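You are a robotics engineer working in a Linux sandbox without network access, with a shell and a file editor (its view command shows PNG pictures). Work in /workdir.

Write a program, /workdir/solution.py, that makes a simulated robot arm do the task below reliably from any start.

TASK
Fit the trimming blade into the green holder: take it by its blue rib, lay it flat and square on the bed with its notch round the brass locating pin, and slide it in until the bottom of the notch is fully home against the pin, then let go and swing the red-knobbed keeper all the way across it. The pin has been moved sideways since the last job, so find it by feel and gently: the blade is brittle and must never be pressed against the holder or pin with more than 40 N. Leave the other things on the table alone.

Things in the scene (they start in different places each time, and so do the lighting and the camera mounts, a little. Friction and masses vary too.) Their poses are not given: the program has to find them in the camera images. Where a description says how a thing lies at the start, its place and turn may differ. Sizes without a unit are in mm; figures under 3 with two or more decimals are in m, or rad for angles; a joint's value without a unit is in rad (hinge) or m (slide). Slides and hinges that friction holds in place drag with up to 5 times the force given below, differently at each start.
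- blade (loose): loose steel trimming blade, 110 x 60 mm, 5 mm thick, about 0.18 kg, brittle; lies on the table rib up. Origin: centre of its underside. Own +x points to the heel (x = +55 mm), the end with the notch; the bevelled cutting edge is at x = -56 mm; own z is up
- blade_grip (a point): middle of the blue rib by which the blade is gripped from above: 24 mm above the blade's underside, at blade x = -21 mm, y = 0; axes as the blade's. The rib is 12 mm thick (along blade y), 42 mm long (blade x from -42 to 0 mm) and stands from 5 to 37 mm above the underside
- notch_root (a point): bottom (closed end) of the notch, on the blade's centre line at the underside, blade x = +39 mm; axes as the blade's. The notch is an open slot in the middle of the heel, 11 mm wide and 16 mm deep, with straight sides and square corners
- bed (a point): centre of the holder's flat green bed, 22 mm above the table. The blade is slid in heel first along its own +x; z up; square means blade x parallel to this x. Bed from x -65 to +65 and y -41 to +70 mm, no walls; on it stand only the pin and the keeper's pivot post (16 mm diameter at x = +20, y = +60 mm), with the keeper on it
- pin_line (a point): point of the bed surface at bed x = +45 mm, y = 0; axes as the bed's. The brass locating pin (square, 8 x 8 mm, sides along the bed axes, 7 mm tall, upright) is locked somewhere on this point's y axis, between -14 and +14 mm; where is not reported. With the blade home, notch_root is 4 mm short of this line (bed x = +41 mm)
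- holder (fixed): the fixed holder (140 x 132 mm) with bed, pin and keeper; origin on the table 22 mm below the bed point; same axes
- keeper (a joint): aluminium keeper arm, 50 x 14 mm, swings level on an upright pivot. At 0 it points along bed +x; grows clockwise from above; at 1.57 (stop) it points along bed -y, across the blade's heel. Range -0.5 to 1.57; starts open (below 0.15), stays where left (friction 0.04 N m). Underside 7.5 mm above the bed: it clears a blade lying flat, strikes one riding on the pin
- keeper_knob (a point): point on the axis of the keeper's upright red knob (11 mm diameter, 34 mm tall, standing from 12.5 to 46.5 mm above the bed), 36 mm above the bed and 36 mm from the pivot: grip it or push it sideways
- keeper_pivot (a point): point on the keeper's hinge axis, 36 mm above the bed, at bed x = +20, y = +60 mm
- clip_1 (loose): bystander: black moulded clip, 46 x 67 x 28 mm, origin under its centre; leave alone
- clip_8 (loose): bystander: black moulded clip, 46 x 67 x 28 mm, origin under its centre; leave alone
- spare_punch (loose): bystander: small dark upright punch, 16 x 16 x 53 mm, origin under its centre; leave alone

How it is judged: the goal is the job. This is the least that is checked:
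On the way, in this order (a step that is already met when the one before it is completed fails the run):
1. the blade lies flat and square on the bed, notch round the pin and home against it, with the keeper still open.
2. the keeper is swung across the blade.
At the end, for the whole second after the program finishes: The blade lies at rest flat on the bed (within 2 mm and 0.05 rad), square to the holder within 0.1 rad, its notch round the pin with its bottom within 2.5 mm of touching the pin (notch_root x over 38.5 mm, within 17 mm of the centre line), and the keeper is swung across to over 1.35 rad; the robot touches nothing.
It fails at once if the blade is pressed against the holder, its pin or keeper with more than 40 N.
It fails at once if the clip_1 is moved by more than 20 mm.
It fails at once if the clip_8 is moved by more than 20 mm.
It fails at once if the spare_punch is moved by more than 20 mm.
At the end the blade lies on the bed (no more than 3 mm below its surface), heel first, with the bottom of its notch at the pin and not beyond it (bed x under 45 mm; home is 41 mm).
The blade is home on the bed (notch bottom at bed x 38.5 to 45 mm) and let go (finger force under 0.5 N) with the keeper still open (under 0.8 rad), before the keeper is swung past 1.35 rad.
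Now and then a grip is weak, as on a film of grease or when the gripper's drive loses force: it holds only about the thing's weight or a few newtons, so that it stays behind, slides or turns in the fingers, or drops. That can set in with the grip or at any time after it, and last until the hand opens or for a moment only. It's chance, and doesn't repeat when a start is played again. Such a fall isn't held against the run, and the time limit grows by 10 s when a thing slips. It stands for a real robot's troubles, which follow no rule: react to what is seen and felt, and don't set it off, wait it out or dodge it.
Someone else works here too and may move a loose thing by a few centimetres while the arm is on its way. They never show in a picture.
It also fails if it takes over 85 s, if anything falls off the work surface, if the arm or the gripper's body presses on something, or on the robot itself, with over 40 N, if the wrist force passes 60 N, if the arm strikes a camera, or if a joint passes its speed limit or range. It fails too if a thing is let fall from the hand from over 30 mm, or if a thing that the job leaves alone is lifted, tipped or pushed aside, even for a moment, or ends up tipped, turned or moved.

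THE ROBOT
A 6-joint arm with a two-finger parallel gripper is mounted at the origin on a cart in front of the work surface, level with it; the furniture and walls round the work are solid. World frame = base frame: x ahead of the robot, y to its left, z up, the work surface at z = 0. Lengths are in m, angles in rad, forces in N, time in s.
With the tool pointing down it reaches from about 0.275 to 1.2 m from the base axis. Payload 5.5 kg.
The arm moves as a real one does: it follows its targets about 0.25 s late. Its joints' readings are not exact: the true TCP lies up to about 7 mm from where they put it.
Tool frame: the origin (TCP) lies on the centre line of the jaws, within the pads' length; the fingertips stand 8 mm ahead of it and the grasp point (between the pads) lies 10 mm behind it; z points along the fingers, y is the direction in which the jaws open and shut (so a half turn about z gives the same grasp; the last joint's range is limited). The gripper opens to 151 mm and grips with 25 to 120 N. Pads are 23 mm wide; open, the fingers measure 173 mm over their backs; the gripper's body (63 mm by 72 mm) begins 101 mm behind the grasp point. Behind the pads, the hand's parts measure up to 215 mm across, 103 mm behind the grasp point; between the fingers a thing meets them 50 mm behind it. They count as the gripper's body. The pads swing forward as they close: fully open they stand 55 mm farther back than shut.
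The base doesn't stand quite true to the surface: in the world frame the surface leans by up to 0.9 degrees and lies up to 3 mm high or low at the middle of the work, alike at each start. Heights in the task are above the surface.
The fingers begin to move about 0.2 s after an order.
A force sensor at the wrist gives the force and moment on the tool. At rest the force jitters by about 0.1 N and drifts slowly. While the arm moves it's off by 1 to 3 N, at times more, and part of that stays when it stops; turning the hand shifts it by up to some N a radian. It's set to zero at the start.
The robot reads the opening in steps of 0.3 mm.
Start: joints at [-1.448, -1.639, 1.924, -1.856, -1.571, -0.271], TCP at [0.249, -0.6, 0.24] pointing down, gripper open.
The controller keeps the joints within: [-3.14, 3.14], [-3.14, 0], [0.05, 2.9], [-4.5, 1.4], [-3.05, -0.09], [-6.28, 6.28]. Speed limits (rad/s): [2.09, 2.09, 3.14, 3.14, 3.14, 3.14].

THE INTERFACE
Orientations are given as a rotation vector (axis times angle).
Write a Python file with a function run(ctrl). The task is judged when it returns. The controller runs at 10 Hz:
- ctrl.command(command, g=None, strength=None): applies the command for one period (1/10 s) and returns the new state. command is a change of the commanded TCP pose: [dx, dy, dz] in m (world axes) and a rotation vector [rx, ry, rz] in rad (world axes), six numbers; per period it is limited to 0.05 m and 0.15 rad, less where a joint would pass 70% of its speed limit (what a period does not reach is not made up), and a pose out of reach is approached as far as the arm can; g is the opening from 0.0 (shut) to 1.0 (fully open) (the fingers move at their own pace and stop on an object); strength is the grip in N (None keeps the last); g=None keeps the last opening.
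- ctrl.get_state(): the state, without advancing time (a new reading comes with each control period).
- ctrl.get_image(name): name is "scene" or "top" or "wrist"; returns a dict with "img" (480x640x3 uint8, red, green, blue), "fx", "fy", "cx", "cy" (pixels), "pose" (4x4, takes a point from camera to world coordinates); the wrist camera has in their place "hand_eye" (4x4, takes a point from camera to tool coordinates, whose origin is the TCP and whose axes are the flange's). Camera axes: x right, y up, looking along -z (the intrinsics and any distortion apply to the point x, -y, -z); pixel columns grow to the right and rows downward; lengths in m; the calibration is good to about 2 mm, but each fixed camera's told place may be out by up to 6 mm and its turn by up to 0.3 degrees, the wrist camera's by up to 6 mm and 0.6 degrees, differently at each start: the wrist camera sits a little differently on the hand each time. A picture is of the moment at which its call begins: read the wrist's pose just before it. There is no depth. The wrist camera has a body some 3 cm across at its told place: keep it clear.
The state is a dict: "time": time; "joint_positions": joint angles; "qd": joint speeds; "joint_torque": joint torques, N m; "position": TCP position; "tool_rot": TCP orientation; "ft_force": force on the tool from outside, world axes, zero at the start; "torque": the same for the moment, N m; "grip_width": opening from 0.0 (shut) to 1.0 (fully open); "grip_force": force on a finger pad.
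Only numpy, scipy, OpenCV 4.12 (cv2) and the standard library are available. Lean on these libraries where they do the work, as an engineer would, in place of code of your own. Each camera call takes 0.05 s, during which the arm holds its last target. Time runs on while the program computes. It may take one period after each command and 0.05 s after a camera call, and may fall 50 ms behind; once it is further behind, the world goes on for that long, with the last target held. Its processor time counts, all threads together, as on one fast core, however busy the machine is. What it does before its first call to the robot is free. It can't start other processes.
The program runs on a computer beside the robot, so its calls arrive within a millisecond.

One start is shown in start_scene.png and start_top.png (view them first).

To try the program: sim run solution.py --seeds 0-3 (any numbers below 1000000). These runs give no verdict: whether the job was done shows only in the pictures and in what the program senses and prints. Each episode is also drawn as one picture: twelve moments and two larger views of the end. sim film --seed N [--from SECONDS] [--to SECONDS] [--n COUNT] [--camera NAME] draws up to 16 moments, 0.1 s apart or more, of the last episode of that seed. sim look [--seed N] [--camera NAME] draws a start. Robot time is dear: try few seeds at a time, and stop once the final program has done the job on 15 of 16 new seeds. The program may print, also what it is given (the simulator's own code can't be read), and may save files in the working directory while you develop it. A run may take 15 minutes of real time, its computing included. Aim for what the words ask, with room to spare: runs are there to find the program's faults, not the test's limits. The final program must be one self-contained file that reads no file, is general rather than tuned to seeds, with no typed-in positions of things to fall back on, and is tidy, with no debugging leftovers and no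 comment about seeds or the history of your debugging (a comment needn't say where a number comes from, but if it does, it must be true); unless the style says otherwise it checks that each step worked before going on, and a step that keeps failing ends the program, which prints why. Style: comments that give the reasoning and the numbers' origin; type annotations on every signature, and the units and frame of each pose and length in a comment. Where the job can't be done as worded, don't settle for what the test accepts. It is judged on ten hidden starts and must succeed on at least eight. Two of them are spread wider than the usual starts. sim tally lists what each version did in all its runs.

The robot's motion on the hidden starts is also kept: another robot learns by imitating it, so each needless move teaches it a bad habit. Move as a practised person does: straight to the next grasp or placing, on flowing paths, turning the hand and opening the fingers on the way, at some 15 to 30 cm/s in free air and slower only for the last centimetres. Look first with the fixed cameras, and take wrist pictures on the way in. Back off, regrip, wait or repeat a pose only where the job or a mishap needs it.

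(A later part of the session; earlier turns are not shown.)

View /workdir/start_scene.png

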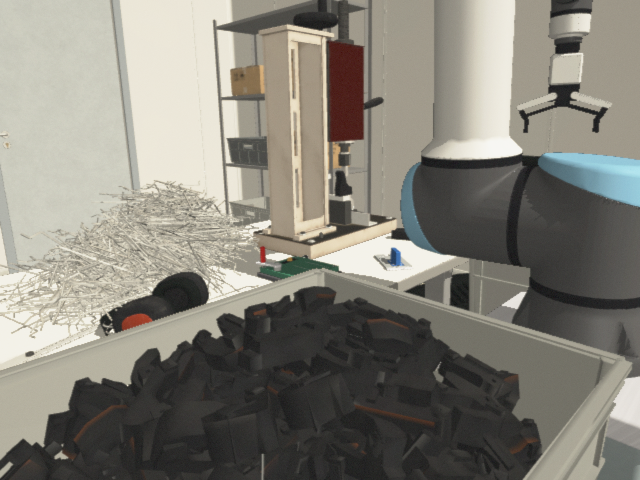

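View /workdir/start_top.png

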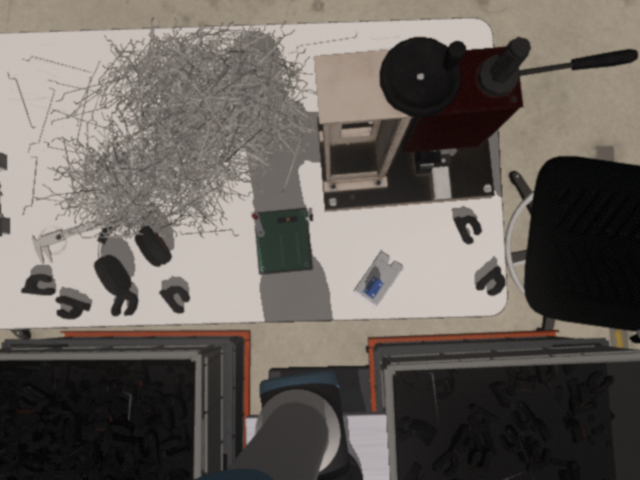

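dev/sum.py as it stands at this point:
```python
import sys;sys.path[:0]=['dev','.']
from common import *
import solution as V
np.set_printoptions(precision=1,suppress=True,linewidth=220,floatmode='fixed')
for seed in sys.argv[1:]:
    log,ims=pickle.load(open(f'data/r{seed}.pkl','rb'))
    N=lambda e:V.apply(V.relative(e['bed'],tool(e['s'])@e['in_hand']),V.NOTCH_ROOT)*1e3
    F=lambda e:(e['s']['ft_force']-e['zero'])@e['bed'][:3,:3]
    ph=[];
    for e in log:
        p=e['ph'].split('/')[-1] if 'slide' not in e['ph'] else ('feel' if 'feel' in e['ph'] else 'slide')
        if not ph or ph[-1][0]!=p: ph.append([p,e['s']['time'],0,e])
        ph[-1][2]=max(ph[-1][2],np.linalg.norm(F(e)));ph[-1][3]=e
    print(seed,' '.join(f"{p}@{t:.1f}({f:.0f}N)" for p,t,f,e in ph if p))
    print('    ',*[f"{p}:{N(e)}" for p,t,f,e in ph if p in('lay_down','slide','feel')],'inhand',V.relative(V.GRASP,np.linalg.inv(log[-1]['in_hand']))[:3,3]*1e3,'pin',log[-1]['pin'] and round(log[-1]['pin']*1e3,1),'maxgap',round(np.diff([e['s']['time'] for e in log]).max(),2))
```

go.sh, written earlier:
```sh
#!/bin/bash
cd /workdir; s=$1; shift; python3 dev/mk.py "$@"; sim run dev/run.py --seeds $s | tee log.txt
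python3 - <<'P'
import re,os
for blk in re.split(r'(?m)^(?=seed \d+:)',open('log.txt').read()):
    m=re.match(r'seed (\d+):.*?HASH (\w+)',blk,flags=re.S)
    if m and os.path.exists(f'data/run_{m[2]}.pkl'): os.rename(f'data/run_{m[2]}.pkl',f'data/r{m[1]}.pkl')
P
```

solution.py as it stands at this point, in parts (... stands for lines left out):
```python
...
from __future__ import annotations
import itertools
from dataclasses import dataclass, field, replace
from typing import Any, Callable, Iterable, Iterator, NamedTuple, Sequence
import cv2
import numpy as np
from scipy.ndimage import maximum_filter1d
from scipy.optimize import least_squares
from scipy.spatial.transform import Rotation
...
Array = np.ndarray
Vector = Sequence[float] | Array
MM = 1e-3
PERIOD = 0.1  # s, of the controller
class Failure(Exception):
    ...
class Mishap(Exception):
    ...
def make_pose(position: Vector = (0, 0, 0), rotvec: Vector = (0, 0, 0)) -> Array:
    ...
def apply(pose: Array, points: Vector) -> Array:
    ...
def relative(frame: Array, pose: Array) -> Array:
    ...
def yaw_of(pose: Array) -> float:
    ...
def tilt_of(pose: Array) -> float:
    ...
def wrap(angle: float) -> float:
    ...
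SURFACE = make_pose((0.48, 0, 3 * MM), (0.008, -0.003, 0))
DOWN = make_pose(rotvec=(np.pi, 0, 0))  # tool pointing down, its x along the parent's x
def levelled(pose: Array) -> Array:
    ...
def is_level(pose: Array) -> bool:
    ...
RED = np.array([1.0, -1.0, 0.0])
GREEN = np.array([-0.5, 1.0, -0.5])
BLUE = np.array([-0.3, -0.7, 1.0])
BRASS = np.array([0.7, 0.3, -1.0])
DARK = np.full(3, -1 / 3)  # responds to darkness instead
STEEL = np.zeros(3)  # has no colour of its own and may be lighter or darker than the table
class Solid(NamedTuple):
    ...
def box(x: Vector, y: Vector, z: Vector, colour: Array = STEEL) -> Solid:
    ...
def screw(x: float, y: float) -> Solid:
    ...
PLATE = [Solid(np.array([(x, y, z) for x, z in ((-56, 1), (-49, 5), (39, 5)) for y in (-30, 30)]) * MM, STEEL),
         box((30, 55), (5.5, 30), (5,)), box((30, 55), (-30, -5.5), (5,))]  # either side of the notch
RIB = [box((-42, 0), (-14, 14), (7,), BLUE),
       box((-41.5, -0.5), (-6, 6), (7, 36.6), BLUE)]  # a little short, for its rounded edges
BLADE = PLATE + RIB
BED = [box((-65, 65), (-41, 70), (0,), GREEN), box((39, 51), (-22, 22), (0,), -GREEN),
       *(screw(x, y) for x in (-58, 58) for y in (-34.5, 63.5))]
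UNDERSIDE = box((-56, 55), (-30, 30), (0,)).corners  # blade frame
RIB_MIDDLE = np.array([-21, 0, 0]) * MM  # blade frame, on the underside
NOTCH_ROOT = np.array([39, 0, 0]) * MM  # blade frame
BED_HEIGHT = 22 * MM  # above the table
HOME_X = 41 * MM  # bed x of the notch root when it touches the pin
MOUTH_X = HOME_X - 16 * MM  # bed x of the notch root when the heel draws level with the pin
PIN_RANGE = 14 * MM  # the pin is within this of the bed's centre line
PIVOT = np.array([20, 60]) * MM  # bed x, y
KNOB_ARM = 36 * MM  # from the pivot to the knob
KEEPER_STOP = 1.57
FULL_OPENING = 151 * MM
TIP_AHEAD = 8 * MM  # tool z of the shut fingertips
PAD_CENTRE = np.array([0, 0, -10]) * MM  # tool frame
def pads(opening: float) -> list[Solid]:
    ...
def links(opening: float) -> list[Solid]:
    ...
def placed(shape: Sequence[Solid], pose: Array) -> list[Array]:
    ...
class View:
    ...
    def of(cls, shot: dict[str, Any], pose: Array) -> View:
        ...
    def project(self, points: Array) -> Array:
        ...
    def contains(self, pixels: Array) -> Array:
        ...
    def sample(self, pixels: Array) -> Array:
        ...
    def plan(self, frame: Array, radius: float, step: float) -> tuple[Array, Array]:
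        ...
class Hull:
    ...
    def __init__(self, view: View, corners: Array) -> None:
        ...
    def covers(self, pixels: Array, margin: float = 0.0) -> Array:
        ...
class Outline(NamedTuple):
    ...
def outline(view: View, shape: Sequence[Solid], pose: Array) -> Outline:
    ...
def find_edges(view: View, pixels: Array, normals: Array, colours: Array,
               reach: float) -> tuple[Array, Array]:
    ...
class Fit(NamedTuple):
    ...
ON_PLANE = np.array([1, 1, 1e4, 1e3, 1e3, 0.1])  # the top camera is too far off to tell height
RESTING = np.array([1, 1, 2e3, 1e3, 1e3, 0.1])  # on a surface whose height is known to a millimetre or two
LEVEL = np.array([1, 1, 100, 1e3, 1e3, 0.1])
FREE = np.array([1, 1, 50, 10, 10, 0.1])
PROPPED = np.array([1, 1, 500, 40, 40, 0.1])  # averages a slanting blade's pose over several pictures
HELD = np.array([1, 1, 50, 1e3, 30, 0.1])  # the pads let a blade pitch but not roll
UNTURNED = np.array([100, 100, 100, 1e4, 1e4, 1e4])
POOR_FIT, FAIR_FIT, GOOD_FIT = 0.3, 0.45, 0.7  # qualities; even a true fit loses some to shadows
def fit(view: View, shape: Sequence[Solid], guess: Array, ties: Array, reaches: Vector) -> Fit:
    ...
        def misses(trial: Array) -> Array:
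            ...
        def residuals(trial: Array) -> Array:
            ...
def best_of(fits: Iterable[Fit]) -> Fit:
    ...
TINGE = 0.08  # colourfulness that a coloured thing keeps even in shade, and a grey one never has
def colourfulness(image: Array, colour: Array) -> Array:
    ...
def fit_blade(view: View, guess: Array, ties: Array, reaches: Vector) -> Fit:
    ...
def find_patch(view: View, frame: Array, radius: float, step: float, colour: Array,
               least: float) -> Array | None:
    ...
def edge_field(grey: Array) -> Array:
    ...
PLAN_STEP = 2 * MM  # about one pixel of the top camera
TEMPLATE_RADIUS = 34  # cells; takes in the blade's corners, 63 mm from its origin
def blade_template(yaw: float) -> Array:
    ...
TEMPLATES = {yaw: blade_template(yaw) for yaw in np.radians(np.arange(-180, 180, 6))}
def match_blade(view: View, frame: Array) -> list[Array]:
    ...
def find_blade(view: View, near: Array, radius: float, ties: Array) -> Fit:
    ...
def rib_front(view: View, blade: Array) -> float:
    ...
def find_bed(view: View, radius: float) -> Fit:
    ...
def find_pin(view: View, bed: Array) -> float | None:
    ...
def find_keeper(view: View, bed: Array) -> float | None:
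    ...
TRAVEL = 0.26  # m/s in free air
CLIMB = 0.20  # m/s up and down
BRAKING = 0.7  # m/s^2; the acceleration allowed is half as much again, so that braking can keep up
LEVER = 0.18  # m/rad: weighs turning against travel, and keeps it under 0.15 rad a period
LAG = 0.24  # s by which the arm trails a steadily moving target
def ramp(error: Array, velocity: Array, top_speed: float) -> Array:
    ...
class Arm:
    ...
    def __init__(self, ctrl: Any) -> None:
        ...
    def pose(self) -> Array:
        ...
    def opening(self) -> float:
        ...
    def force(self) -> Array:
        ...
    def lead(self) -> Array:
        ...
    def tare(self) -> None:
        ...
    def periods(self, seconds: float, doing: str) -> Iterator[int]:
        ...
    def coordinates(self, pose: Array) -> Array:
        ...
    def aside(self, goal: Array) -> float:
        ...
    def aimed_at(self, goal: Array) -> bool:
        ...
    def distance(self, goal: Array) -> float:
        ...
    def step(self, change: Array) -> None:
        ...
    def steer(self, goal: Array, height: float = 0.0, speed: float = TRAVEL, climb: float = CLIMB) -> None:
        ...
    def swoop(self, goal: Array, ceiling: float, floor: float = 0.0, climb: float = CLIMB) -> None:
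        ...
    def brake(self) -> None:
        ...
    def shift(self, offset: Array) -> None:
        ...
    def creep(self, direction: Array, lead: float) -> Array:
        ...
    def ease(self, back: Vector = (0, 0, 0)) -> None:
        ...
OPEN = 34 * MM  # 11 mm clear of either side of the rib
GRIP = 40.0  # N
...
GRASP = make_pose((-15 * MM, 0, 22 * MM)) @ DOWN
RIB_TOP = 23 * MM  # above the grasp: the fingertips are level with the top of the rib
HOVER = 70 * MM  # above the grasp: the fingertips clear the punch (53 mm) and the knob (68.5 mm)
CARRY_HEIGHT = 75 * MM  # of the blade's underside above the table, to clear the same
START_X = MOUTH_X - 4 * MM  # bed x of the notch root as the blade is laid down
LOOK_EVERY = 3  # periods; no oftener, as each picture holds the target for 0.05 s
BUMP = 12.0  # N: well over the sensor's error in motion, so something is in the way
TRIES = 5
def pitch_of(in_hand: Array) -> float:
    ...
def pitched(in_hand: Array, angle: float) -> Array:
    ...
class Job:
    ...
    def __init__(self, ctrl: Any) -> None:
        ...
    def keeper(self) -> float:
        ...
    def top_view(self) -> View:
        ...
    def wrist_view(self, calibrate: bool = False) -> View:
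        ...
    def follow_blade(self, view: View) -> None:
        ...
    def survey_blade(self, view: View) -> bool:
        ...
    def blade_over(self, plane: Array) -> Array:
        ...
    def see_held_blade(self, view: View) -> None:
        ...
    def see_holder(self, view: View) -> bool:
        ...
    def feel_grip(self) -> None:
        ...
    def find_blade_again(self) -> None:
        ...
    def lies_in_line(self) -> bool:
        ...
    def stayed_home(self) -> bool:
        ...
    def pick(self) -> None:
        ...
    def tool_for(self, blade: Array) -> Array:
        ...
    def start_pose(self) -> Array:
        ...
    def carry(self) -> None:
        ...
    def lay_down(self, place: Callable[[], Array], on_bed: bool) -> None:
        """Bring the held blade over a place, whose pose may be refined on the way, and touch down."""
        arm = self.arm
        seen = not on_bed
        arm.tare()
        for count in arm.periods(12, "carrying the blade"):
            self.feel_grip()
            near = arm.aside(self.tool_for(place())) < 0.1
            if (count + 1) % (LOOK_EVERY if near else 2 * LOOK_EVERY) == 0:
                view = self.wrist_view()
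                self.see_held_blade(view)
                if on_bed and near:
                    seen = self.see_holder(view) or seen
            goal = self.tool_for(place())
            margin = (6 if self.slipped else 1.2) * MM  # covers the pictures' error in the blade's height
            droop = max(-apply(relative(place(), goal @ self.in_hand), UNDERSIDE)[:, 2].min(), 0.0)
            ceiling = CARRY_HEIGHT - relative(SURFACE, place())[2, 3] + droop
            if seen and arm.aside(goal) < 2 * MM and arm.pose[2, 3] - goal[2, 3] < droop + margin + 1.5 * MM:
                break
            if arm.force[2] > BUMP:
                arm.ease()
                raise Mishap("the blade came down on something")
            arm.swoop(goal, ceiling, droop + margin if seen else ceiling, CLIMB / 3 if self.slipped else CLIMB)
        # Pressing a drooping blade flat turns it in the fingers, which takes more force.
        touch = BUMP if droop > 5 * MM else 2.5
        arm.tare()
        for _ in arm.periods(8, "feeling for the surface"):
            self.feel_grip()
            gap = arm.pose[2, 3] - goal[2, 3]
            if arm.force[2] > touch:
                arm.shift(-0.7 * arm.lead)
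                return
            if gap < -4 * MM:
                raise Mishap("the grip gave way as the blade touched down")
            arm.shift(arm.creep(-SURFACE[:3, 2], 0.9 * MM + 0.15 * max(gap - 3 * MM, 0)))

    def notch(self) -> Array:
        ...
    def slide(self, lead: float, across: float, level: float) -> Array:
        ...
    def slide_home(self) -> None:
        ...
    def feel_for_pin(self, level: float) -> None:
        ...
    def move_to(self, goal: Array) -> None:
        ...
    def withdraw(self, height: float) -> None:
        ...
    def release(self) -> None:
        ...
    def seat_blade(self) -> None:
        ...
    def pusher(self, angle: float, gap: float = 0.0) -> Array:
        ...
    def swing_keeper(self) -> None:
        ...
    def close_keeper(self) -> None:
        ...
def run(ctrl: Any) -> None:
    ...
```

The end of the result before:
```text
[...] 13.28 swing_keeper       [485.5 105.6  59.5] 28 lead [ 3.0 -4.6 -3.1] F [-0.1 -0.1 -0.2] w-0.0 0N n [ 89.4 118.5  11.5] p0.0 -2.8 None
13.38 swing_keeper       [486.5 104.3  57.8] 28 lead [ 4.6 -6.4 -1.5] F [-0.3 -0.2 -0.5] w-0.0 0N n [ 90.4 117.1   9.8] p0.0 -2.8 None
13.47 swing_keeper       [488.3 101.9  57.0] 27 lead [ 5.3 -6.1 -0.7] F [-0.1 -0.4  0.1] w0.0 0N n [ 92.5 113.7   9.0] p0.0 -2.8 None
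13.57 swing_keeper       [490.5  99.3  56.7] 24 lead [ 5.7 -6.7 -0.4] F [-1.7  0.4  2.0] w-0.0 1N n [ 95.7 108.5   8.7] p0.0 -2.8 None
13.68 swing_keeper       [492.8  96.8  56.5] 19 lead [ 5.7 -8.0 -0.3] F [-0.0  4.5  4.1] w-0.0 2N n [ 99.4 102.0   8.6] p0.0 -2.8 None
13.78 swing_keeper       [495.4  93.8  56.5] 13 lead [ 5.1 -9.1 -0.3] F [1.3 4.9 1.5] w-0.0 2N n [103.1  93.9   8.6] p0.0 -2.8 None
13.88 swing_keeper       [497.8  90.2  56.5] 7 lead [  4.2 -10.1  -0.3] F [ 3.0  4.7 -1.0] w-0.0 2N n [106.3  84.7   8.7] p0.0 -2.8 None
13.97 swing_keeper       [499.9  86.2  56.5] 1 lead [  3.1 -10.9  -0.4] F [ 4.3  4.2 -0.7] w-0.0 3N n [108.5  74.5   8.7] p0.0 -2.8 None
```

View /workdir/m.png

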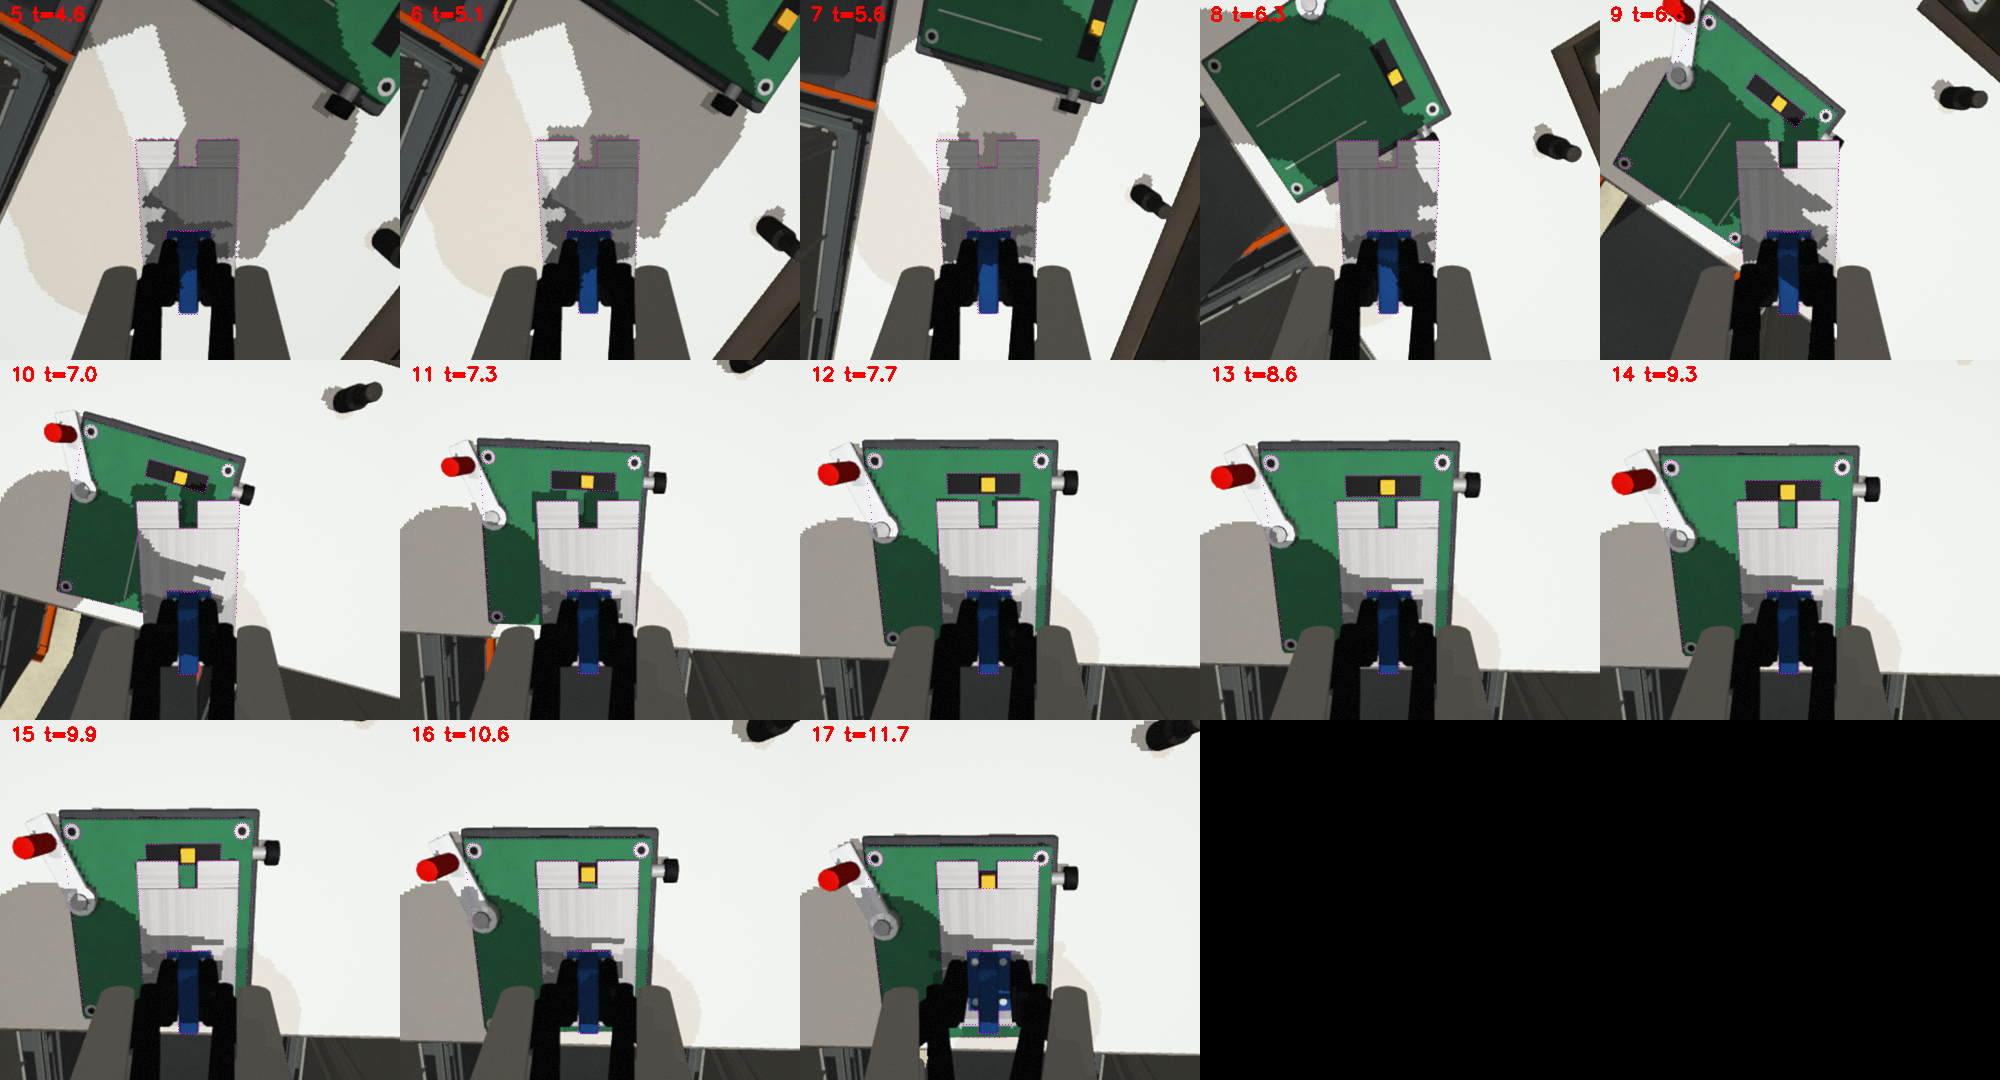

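```bash
cd /workdir && printf '\nWIDTH=11.95;SPOOF=True\nWHEN=lambda j,ph:"lay_down" in ph\n' > dev/f/a.py; dev/go.sh 147 dev/f/slip.py dev/f/a.py; python3 dev/show.py 147 5 16 | cut -c1-330 | awk '/IMG/||NR%2==0'
```

View /workdir/m.png

```text
seed 147: ran (24.26 s, 0.46 s of it while the program computed)
  peaks (forces smoothed over 0.04 s; joint_speed as a share of its limit): {'wrist_N': 16.88, 'joint_speed': 0.46}; upsets: ['blade was moved 27 mm at 2.3 s']
  printed:
    FAULT at 5.1
    13.2 s: the grip gave way as the blade touched down
    done: notch root at bed x = 40.7 mm, keeper at 1.58 rad
    HASH 5efe72 bed [40.7 -2.6  0.2] yaw 0.006 pin -0.0025892215568862273 off [-0.   1.1  2.2] 4
seed 147 drawn, picture: /workdir/pics/film_176_147.png
1 run
  IMG6  | blade [ -17.8 -149.0   25.3] [122.0  -0.0   0.0] q0.88
5.33 carry/lay_down     [ 469.7 -160.5   84.1] 120 lead [-4.5 10.7 17.4] F [-0.7  0.8 -0.8] w9.8 40N n [  -2.1 -123.9   36.6] p0.0 None -0.42
5.53 carry/lay_down     [ 465.5 -150.2   97.0] 113 lead [-8.1 20.1  4.6] F [ 0.2  0.2 -0.9] w12.0 40N n [   0.8 -110.3   49.3] p0.0 None -0.42
  IMG7  | blade [ -20.1 -133.5   66.2] [106.1   2.5  -0.0] q0.83 | blade [ -20.0 -133.6   68.6] [106.4   9.9  -0.0] q0.93 | blade [ -13.9 -149.4   60.5] [106.4  28.7  -0.0] q0.42
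5.88 carry/lay_down     [ 453.9 -121.5  103.5] 91 lead [-9.1 20.8 11.4] F [ 1.0  1.1 -0.1] w12.0 40N n [ 10.0 -84.6  43.9] p9.8 None -0.42
6.08 carry/lay_down     [ 446.3 -103.7  111.5] 77 lead [-10.3  22.7   4.6] F [-0.6  0.3 -0.7] w12.0 40N n [ 14.0 -68.0  51.8] p9.8 None -0.42
6.28 carry/lay_down     [437.7 -84.5 115.0] 62 lead [-10.5  23.1   1.1] F [ 2.0 -0.2  0.6] w12.0 40N n [ 17.1 -52.9  55.1] p9.8 None -0.42
  IMG8  | blade [-41.3 -81.7  75.7] [62.4 10.9  0.0] q0.88 | blade [-41.0 -81.1  79.9] [62.4 19.4  0.0] q0.92 | blade [-46.2 -89.8  86.6] [62.9 39.6  0.4] q0.45
6.43 carry/lay_down     [431.6 -70.9 115.9] 52 lead [-9.1 19.3  6.9] F [-1.1 -0.9 -1.5] w12.0 40N n [ 13.7 -49.3  45.7] p19.4 None -0.42
6.63 carry/lay_down     [423.7 -54.1 122.1] 39 lead [-10.8  22.0   6.8] F [-0.1 -0.1  0.3] w12.0 40N n [ 12.7 -38.6  51.8] p19.4 None -0.42
  IMG9  | blade [-53.8 -51.3  87.5] [39.3 19.8  0.1] q0.96 | blade [-67.1 -59.2  75.2] [41.5 35.4  1.4] q0.45 | blade [-63.4 -57.2 104.8] [35.6 48.0 -2.5] q0.29 | bed [-38.0   8.7  19.1] [1.9 0.0 0.0] q0.25 | bed [-34.3   8.9  18.7] [ 1.9 -0.0  0.0] q0.89
6.78 carry/lay_down     [417.7 -41.2 126.4] 29 lead [-7.7 21.9  2.3] F [ 0.2  2.0 -1.1] w12.0 40N n [  5.7 -29.8  59.7] p19.8 -2.8 -0.43
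6.98 carry/lay_down     [411.6 -22.5 128.1] 17 lead [-5.8 22.0  0.6] F [-1.4  1.4 -2.2] w12.0 40N n [  3.3 -18.5  61.4] p19.8 -2.8 -0.43
  IMG10  | blade [-65.4 -20.5  93.2] [17.4 19.7  0.1] q0.96 | blade [-80.6 -27.1  78.9] [16.6 34.6 -0.3] q0.57 | blade [-76.8 -22.8 109.9] [14.3 48.2 -2.1] q0.28 | bed [-34.1   9.5  18.7] [ 1.9 -0.0  0.0] q0.91
7.13 carry/lay_down     [408.3  -9.6 128.2] 10 lead [-3.2 13.8 -6.2] F [ 0.1  1.5 -0.5] w12.0 40N n [  1.3 -11.2  61.3] p19.7 -2.8 -0.43
7.33 carry/lay_down     [406.0   0.4 122.1] 4 lead [ -1.0   4.4 -13.4] F [0.2 1.9 0.0] w12.0 40N n [-0.4 -4.9 55.0] p19.7 -2.8 -0.43
  IMG11  | blade [-70.9   1.7  87.1] [ 4.3 19.7  0.1] q0.96 | blade [-81.7   0.8  99.3] [ 4.3 33.4  0.1] q0.51 | blade [-91.7   3.5 116.1] [-3.6 47.7 -5.7] q0.39 | bed [-33.9   9.7  18.9] [1.9 0.0 0.0] q0.90
7.48 carry/lay_down     [405.2   3.4 114.4] 3 lead [ -0.0   1.9 -12.4] F [-0.4  1.9  0.2] w12.0 40N n [-1.2 -3.4 47.4] p19.7 -2.7 -0.44
7.68 carry/lay_down     [405.2   4.8 103.6] 2 lead [  0.0   0.5 -14.9] F [-0.6  1.7 -1.2] w12.0 40N n [-1.2 -2.6 36.5] p19.7 -2.7 -0.44
  IMG12  | blade [-71.7   5.7  68.6] [ 2.2 19.8  0.1] q0.98 | blade [-82.7   5.4  80.7] [ 1.9 33.2  0.0] q0.55 | blade [-117.7   -2.4   13.8] [-1.6 49.9 -2.6] q0.44 | bed [-33.8   9.7  19.2] [ 1.9 -0.0 -0.0] q0.91
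7.83 carry/lay_down     [405.1   5.1  94.9] 2 lead [  0.1   0.2 -12.8] F [ 0.3  0.8 -0.5] w12.0 40N n [-1.4 -2.4 27.5] p19.8 -2.8 -0.45
8.03 carry/lay_down     [405.1   5.3  85.0] 2 lead [ 0.1  0.0 -6.1] F [-0.1  0.9 -1.3] w12.0 40N n [-1.4 -2.4 17.6] p19.8 -2.8 -0.45
  IMG13  | blade [-71.8   6.0  49.9] [ 2.0 19.8  0.2] q0.99 | blade [-82.9   5.7  61.6] [ 1.8 33.2  0.1] q0.54 | blade [-121.2   -2.0   -9.7] [-2.7 50.4 -3.3] q0.46 | bed [-33.6   9.7  19.2] [ 2.0 -0.0  0.0] q0.91
8.18 carry/lay_down     [405.1   5.4  80.9] 2 lead [ 0.4 -0.2 -2.0] F [-0.1  1.3 -0.5] w12.0 40N n [-1.7 -2.3 13.5] p19.8 -2.8 -0.45
8.38 carry/lay_down     [405.2   5.2  79.2] 2 lead [ 0.2 -0.1 -2.3] F [-0.2 -0.1  0.1] w12.0 40N n [-1.5 -2.4 11.8] p19.8 -2.8 -0.45
8.58 carry/lay_down     [405.3   5.2  77.0] 2 lead [ 0.1 -0.0 -3.9] F [ 0.1 -0.5  0.2] w12.0 40N n [-1.4 -2.4  9.5] p19.8 -2.8 -0.45
8.78 carry/lay_down     [405.3   5.2  73.6] 2 lead [ 0.1 -0.0 -4.1] F [-0.2  0.3  0.2] w12.0 40N n [-1.5 -2.4  6.1] p19.8 -2.8 -0.45
8.98 carry/lay_down     [405.4   5.3  70.2] 2 lead [ 0.1 -0.0 -3.5] F [ 0.1 -0.0  0.5] w12.0 40N n [-1.4 -2.4  2.7] p19.8 -2.8 -0.45
9.18 carry/lay_down     [405.4   5.3  67.3] 2 lead [ 0.1 -0.0 -3.0] F [-0.0  0.0  0.2] w12.0 40N n [-1.4 -2.4 -0.2] p19.8 -2.8 -0.45
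9.38 carry/lay_down     [405.4   5.3  64.7] 2 lead [ 0.1 -0.0 -2.6] F [-0.3  0.5 -0.2] w12.0 40N n [-1.4 -2.4 -2.8] p19.8 -2.8 -0.45
9.58 carry/lay_down     [405.4   5.3  62.5] 2 lead [ 0.1 -0.0 -2.3] F [-0.6  0.3 -0.0] w12.0 40N n [-1.4 -2.5 -5.0] p19.8 -2.8 -0.45
9.78 carry/lay_down     [405.4   5.3  60.5] 2 lead [ 0.1 -0.0 -2.0] F [-0.1  0.4  0.1] w12.0 40N n [-1.4 -2.4 -6.9] p19.8 -2.8 -0.45
9.98 carry/lay_down     [405.4   5.3  58.8] 2 lead [ 0.1 -0.0 -1.7] F [-0.3  0.1  0.1] w12.0 40N n [-1.4 -2.5 -8.6] p19.8 -2.8 -0.45
10.18 carry/lay_down     [405.4   5.4  57.3] 2 lead [ 0.1 -0.0 -1.5] F [-0.2 -0.3  0.4] w12.0 40N n [ -1.4  -2.4 -10.1] p19.8 -2.8 -0.45
10.38 carry/lay_down     [405.5   5.3  56.2] 2 lead [-0.0  0.0 -1.4] F [-0.6  0.5  3.7] w12.0 40N n [ -1.3  -2.5 -11.2] p19.8 -2.8 -0.45
10.58 carry/lay_down     [405.7   5.3  55.2] 2 lead [-0.1  0.0 -1.2] F [0.2 0.9 3.9] w12.0 40N n [ -1.2  -2.5 -12.2] p19.8 -2.8 -0.45
10.78 carry/lay_down     [405.7   5.3  54.4] 2 lead [-0.2  0.0 -1.1] F [-0.1  1.0  3.8] w12.0 40N n [ -1.1  -2.5 -13.1] p19.8 -2.8 -0.45
10.98 carry/lay_down     [405.7   5.3  53.6] 2 lead [-0.2  0.0 -1.0] F [0.1 1.2 3.9] w12.0 40N n [ -1.1  -2.5 -13.8] p19.8 -2.8 -0.45
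11.18 carry/lay_down     [405.7   5.3  53.0] 2 lead [-0.2  0.0 -1.0] F [-0.0  1.2  3.8] w12.0 40N n [ -1.1  -2.5 -14.5] p19.8 -2.8 -0.45
11.38 carry/lay_down     [405.7   5.3  52.3] 2 lead [-0.2  0.0 -0.9] F [-0.1  0.9  4.0] w12.0 40N n [ -1.1  -2.5 -15.1] p19.8 -2.8 -0.45
11.58 carry/lay_down     [405.7   5.3  51.7] 2 lead [-0.2  0.0 -1.0] F [-0.2  1.0  4.2] w12.0 40N n [ -1.1  -2.5 -15.8] p19.8 -2.8 -0.45
11.78 carry/lay_down     [405.7   5.3  51.0] 2 lead [-0.2  0.1 -1.0] F [-0.3  1.0  4.5] w12.0 40N n [ -1.1  -2.6 -16.4] p19.8 -2.8 -0.45
11.98 carry/lay_down     [405.7   5.3  50.4] 2 lead [-0.2  0.0 -1.0] F [-0.2  1.0  4.5] w12.0 40N n [ -1.1  -2.5 -17.1] p19.8 -2.8 -0.45
12.18 carry/lay_down     [405.7   5.4  49.7] 2 lead [-0.2  0.0 -1.0] F [-0.2  0.9  4.7] w12.0 40N n [ -1.1  -2.5 -17.7] p19.8 -2.8 -0.45
12.38 carry/lay_down     [405.7   5.4  49.0] 2 lead [-0.2  0.0 -0.9] F [-0.4  1.0  4.5] w12.0 40N n [ -1.1  -2.5 -18.4] p19.8 -2.8 -0.45
12.58 carry/lay_down     [405.7   5.4  48.4] 2 lead [-0.2  0.0 -0.9] F [-0.1  1.0  4.8] w12.0 40N n [ -1.1  -2.5 -19.0] p19.8 -2.8 -0.45
12.78 carry/lay_down     [405.8   5.4  47.8] 2 lead [-0.2  0.0 -1.0] F [-0.1  0.8  4.7] w12.0 40N n [ -1.1  -2.5 -19.6] p19.8 -2.8 -0.45
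12.98 carry/lay_down     [405.8   5.4  47.1] 2 lead [-0.2  0.0 -0.9] F [-0.3  0.8  4.9] w12.0 40N n [ -1.1  -2.5 -20.3] p19.8 -2.8 -0.45
13.18 carry/lay_down     [405.8   5.4  46.5] 2 lead [-0.2  0.0 -0.9] F [-0.0  0.9  5.0] w12.0 40N n [ -1.1  -2.5 -20.9] p19.8 -2.8 -0.45
13.38 release            [405.8   5.4  46.0] 2 lead [-0.2  0.0 -0.4] F [-0.1  1.2  5.0] w12.0 2N n [ -1.1  -2.5 -21.4] p19.8 -2.8 -0.45
  IMG14  | blade [-73.7   5.8  19.2] [ 2.0 -0.0  0.0] q0.78 | blade [-73.3   5.3   0.1] [-0.0  0.0  0.0] q0.38 | blade [-61.1   6.3  19.3] [2.0 0.0 0.0] q0.92 | blade [-63.6   6.4  -0.0] [ 1.6 -0.0 -0.0] q0.29 | blade [-115.6    5.7   -0.1] [177.7  -0.0  -0.0] q0.43 | blade [-88.8  30.0   0.0] [87.5  0.0 -0.0] q0.31 | blade [-91
14.01 pick               [405.0   5.4  45.2] 2 lead [-1.2  0.0 -1.1] F [ 0.1 -0.1 -0.1] w34.1 0N n [ -2.0  -2.2 -22.2] p19.8 -2.9 -0.45
14.21 pick               [404.1   5.4  44.4] 2 lead [-0.3  0.0 -0.3] F [ 0.3  0.0 -0.4] w19.6 0N n [ -2.9  -2.1 -22.9] p19.8 -2.9 -0.45
  IMG15  | blade [-60.6   6.1  19.7] [ 2.4 -0.0 -0.0] q0.97
  IMG16  | blade [-60.6   6.1  19.6] [ 2.3 -0.1 -0.0] q0.98 | bed [-33.5   9.5  19.1] [1.9 0.0 0.0] q0.86
14.71 slide_home/slide   [405.4   5.1  44.7] 2 lead [ 4.7 -0.1  0.1] F [-0.4  0.4  1.2] w10.1 41N n [12.8 -2.2  0.4] p0.0 -2.6 -0.45
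14.91 slide_home/slide   [409.3   5.1  44.7] 2 lead [ 5.6 -0.0  0.1] F [ 0.5  0.2 -1.3] w10.1 40N n [16.7 -2.4  0.5] p0.0 -2.6 -0.45
15.11 slide_home/slide   [413.3   5.1  44.7] 2 lead [ 2.9  0.0 -0.0] F [ 0.1  0.3 -1.4] w10.1 40N n [20.7 -2.5  0.4] p0.0 -2.6 -0.45
  IMG17  | blade [-51.7   6.0  19.5] [2.4 0.0 0.0] q0.97 | bed [-33.5   9.5  19.1] [ 1.9 -0.0  0.0] q0.86
15.26 slide_home/slide   [415.1   5.1  44.7] 2 lead [ 1.7 -0.1 -0.0] F [ 0.2  0.4 -0.4] w10.1 40N n [22.4 -2.6  0.4] p0.0 -2.8 -0.45
15.46 slide_home/slide   [416.5   5.0  44.7] 2 lead [ 1.0 -0.0 -0.1] F [-0.5  0.2  0.9] w10.1 41N n [23.8 -2.7  0.4] p0.0 -2.8 -0.45
15.66 slide_home/slide   [417.4   4.9  44.7] 2 lead [ 0.7  0.1 -0.2] F [-0.6  0.2  1.9] w10.1 41N n [24.7 -2.9  0.4] p0.0 -2.8 -0.45
  IMG18  | blade [-47.3   5.8  19.3] [ 2.4 -0.0 -0.0] q0.96 | bed [-33.4   9.5  19.4] [ 2.0 -0.0 -0.0] q0.87
```

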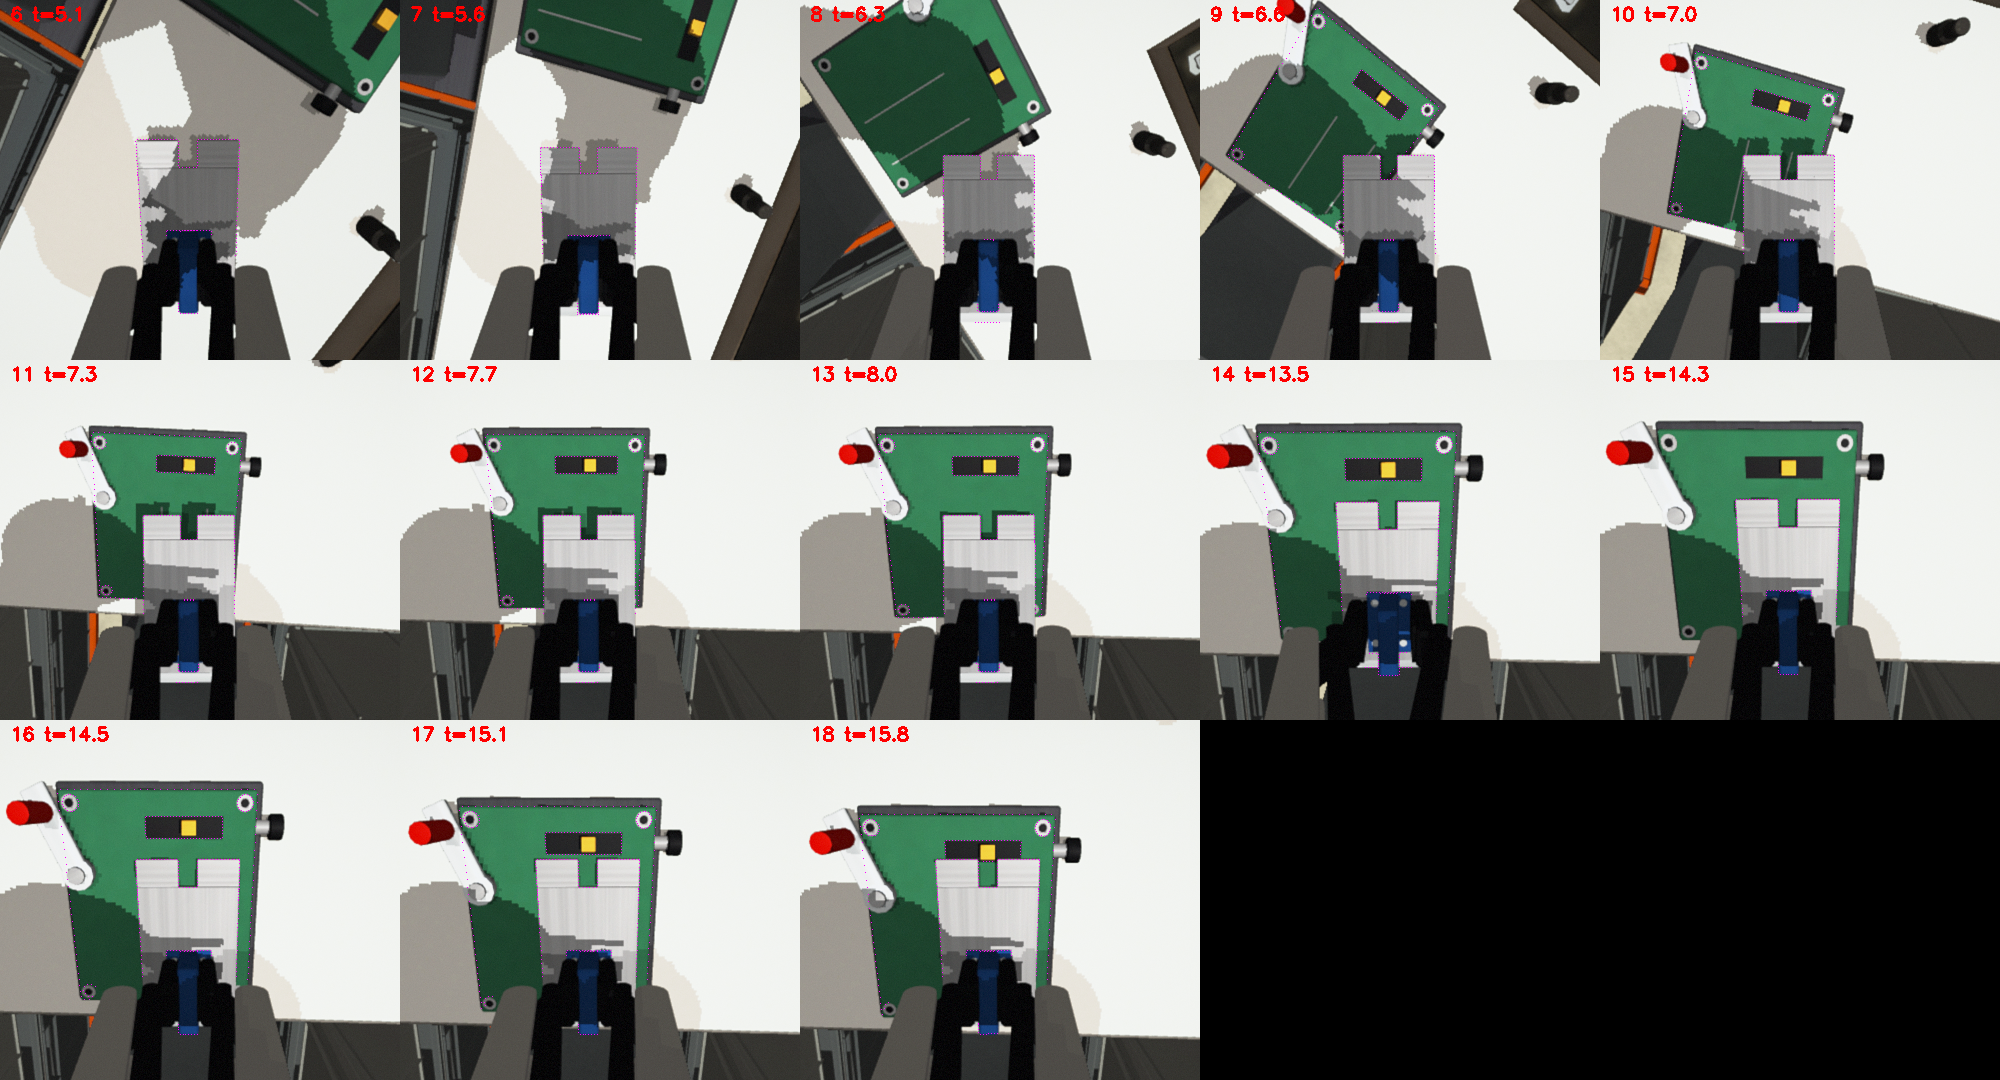

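```bash
cd /workdir && python3 - <<'E'
t=open('solution.py').read()
def rep(a,b):
    global t
    assert t.count(a)==1,a
    t=t.replace(a,b)
rep('''        # Pressing a drooping blade flat turns it in the fingers, which takes more force.
        touch = BUMP if droop > 5 * MM else 2.5
''','')
rep('''            if arm.force[2] > touch:
''','''            # Pressing a drooping blade flat turns it in the fingers, which takes more than a touch.
            if arm.force[2] > (BUMP if min(droop, gap) > 4 * MM else 2.5):
''')
open('solution.py','w').write(t)
E
printf '\n_fp=find_pin\ndef find_pin(v,b):\n    y=_fp(v,b)\n    return None if y is None or _seen else y+0.0035\n_seen=False\ndef HOOK(spy,ph,c,g,st):\n    global _seen\n    _seen|="feel_for_pin" in ph\n    return c,g,st\n' > dev/f/b.py; dev/go.sh 148 dev/f/b.py
printf '\ndef find_pin(v,b): return None\n' > dev/f/b.py; dev/go.sh 149 dev/f/b.py
printf '\nDIST=0.095;LEN=3;WIDTH=14\n' > dev/f/a.py; dev/go.sh 144 dev/f/drop.py dev/f/a.py; python3 dev/sum.py 148 149 144
```

```text
seed 148: ran (29.12 s, 0.28 s of it while the program computed)
  peaks (forces smoothed over 0.04 s; joint_speed as a share of its limit): {'wrist_N': 13.28, 'joint_speed': 0.38}
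  printed:
    10.1 s: the blade slipped in the fingers and was set down
    done: notch root at bed x = 40.8 mm, keeper at 1.58 rad
    HASH f450ff bed [40.8  3.4  0.2] yaw -0.002 pin 0.0033666925022523947 off [ 4.9 -0.9 -3.3] 5
seed 148 drawn, picture: /workdir/pics/film_177_148.png
1 run
seed 149: ran (21.39 s, 0.49 s of it while the program computed)
  peaks (forces smoothed over 0.04 s; joint_speed as a share of its limit): {'wrist_N': 17.64, 'joint_speed': 0.38}; upsets: ['blade was moved 23 mm at 1.7 s']
  printed:
    6.6 s: the blade came down on something
    done: notch root at bed x = 40.9 mm, keeper at 1.57 rad
    HASH 06cd22 bed [40.9  4.7  0.4] yaw 0.001 pin 0.004464733653730715 off [-0.2 -2.  -5.9] 4
seed 149 drawn, picture: /workdir/pics/film_178_149.png
1 run
seed 144: ran (20.98 s, 0.58 s of it while the program computed)
  peaks (forces smoothed over 0.04 s; joint_speed as a share of its limit): {'wrist_N': 16.22, 'joint_speed': 0.39}; upsets: ['blade was moved 30 mm at 1.5 s']
  printed:
    FAULT at 5.3
    6.1 s: the blade is not between the fingers
    done: notch root at bed x = 40.9 mm, keeper at 1.57 rad
    HASH 1270bf bed [40.9 -0.1  0.1] yaw 0.002 pin 6.694915254237328e-05 off [ 1.6 -1.1  5.3] 5
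seed 144 drawn, picture: /workdir/pics/film_179_144.png
1 run
148 pick@0.3(8N) carry@6.0(4N) lay_down@6.5(9N) release@10.2(8N) pick@10.6(7N) carry@12.1(4N) lay_down@12.5(12N) slide@16.9(10N) feel@17.9(15N) slide@21.2(16N) release@22.8(10N) swing_keeper@23.2(9N) move_to@27.1(4N)
     lay_down:[  51.2 -259.6  -24.0] lay_down:[21.4  6.5  0.3] slide:[25.1  6.6  0.3] feel:[26.0  2.9  0.7] slide:[41.0  3.1  0.2] inhand [ 1.2 -0.1 -3.3] pin 3.4 maxgap 0.31
149 pick@0.3(9N) carry@3.8(3N) lay_down@4.2(17N) release@6.7(8N) pick@7.3(4N) slide@8.0(14N) feel@9.2(18N) slide@13.4(18N) release@14.9(11N) swing_keeper@15.2(9N) move_to@19.3(4N)
     lay_down:[ 21.7 -14.3   3.2] slide:[ 25.5 -14.4   1.0] feel:[26.5  4.9  1.4] slide:[41.0  4.4 -0.0] inhand [-0.1 -0.0 -0.2] pin 4.5 maxgap 0.46
144 pick@0.3(7N) carry@4.1(3N) lay_down@4.5(4N) release@6.2(2N) pick@7.0(7N) carry@8.8(4N) lay_down@9.3(11N) slide@11.5(18N) release@14.2(12N) swing_keeper@14.5(10N) move_to@18.9(6N)
     lay_down:[ 15.9 -28.1  38.7] lay_down:[21.5 -0.2 -0.0] slide:[41.1 -0.2  0.1] inhand [ 1.1 -0.2 -3.4] pin -0.0 maxgap 0.51
```

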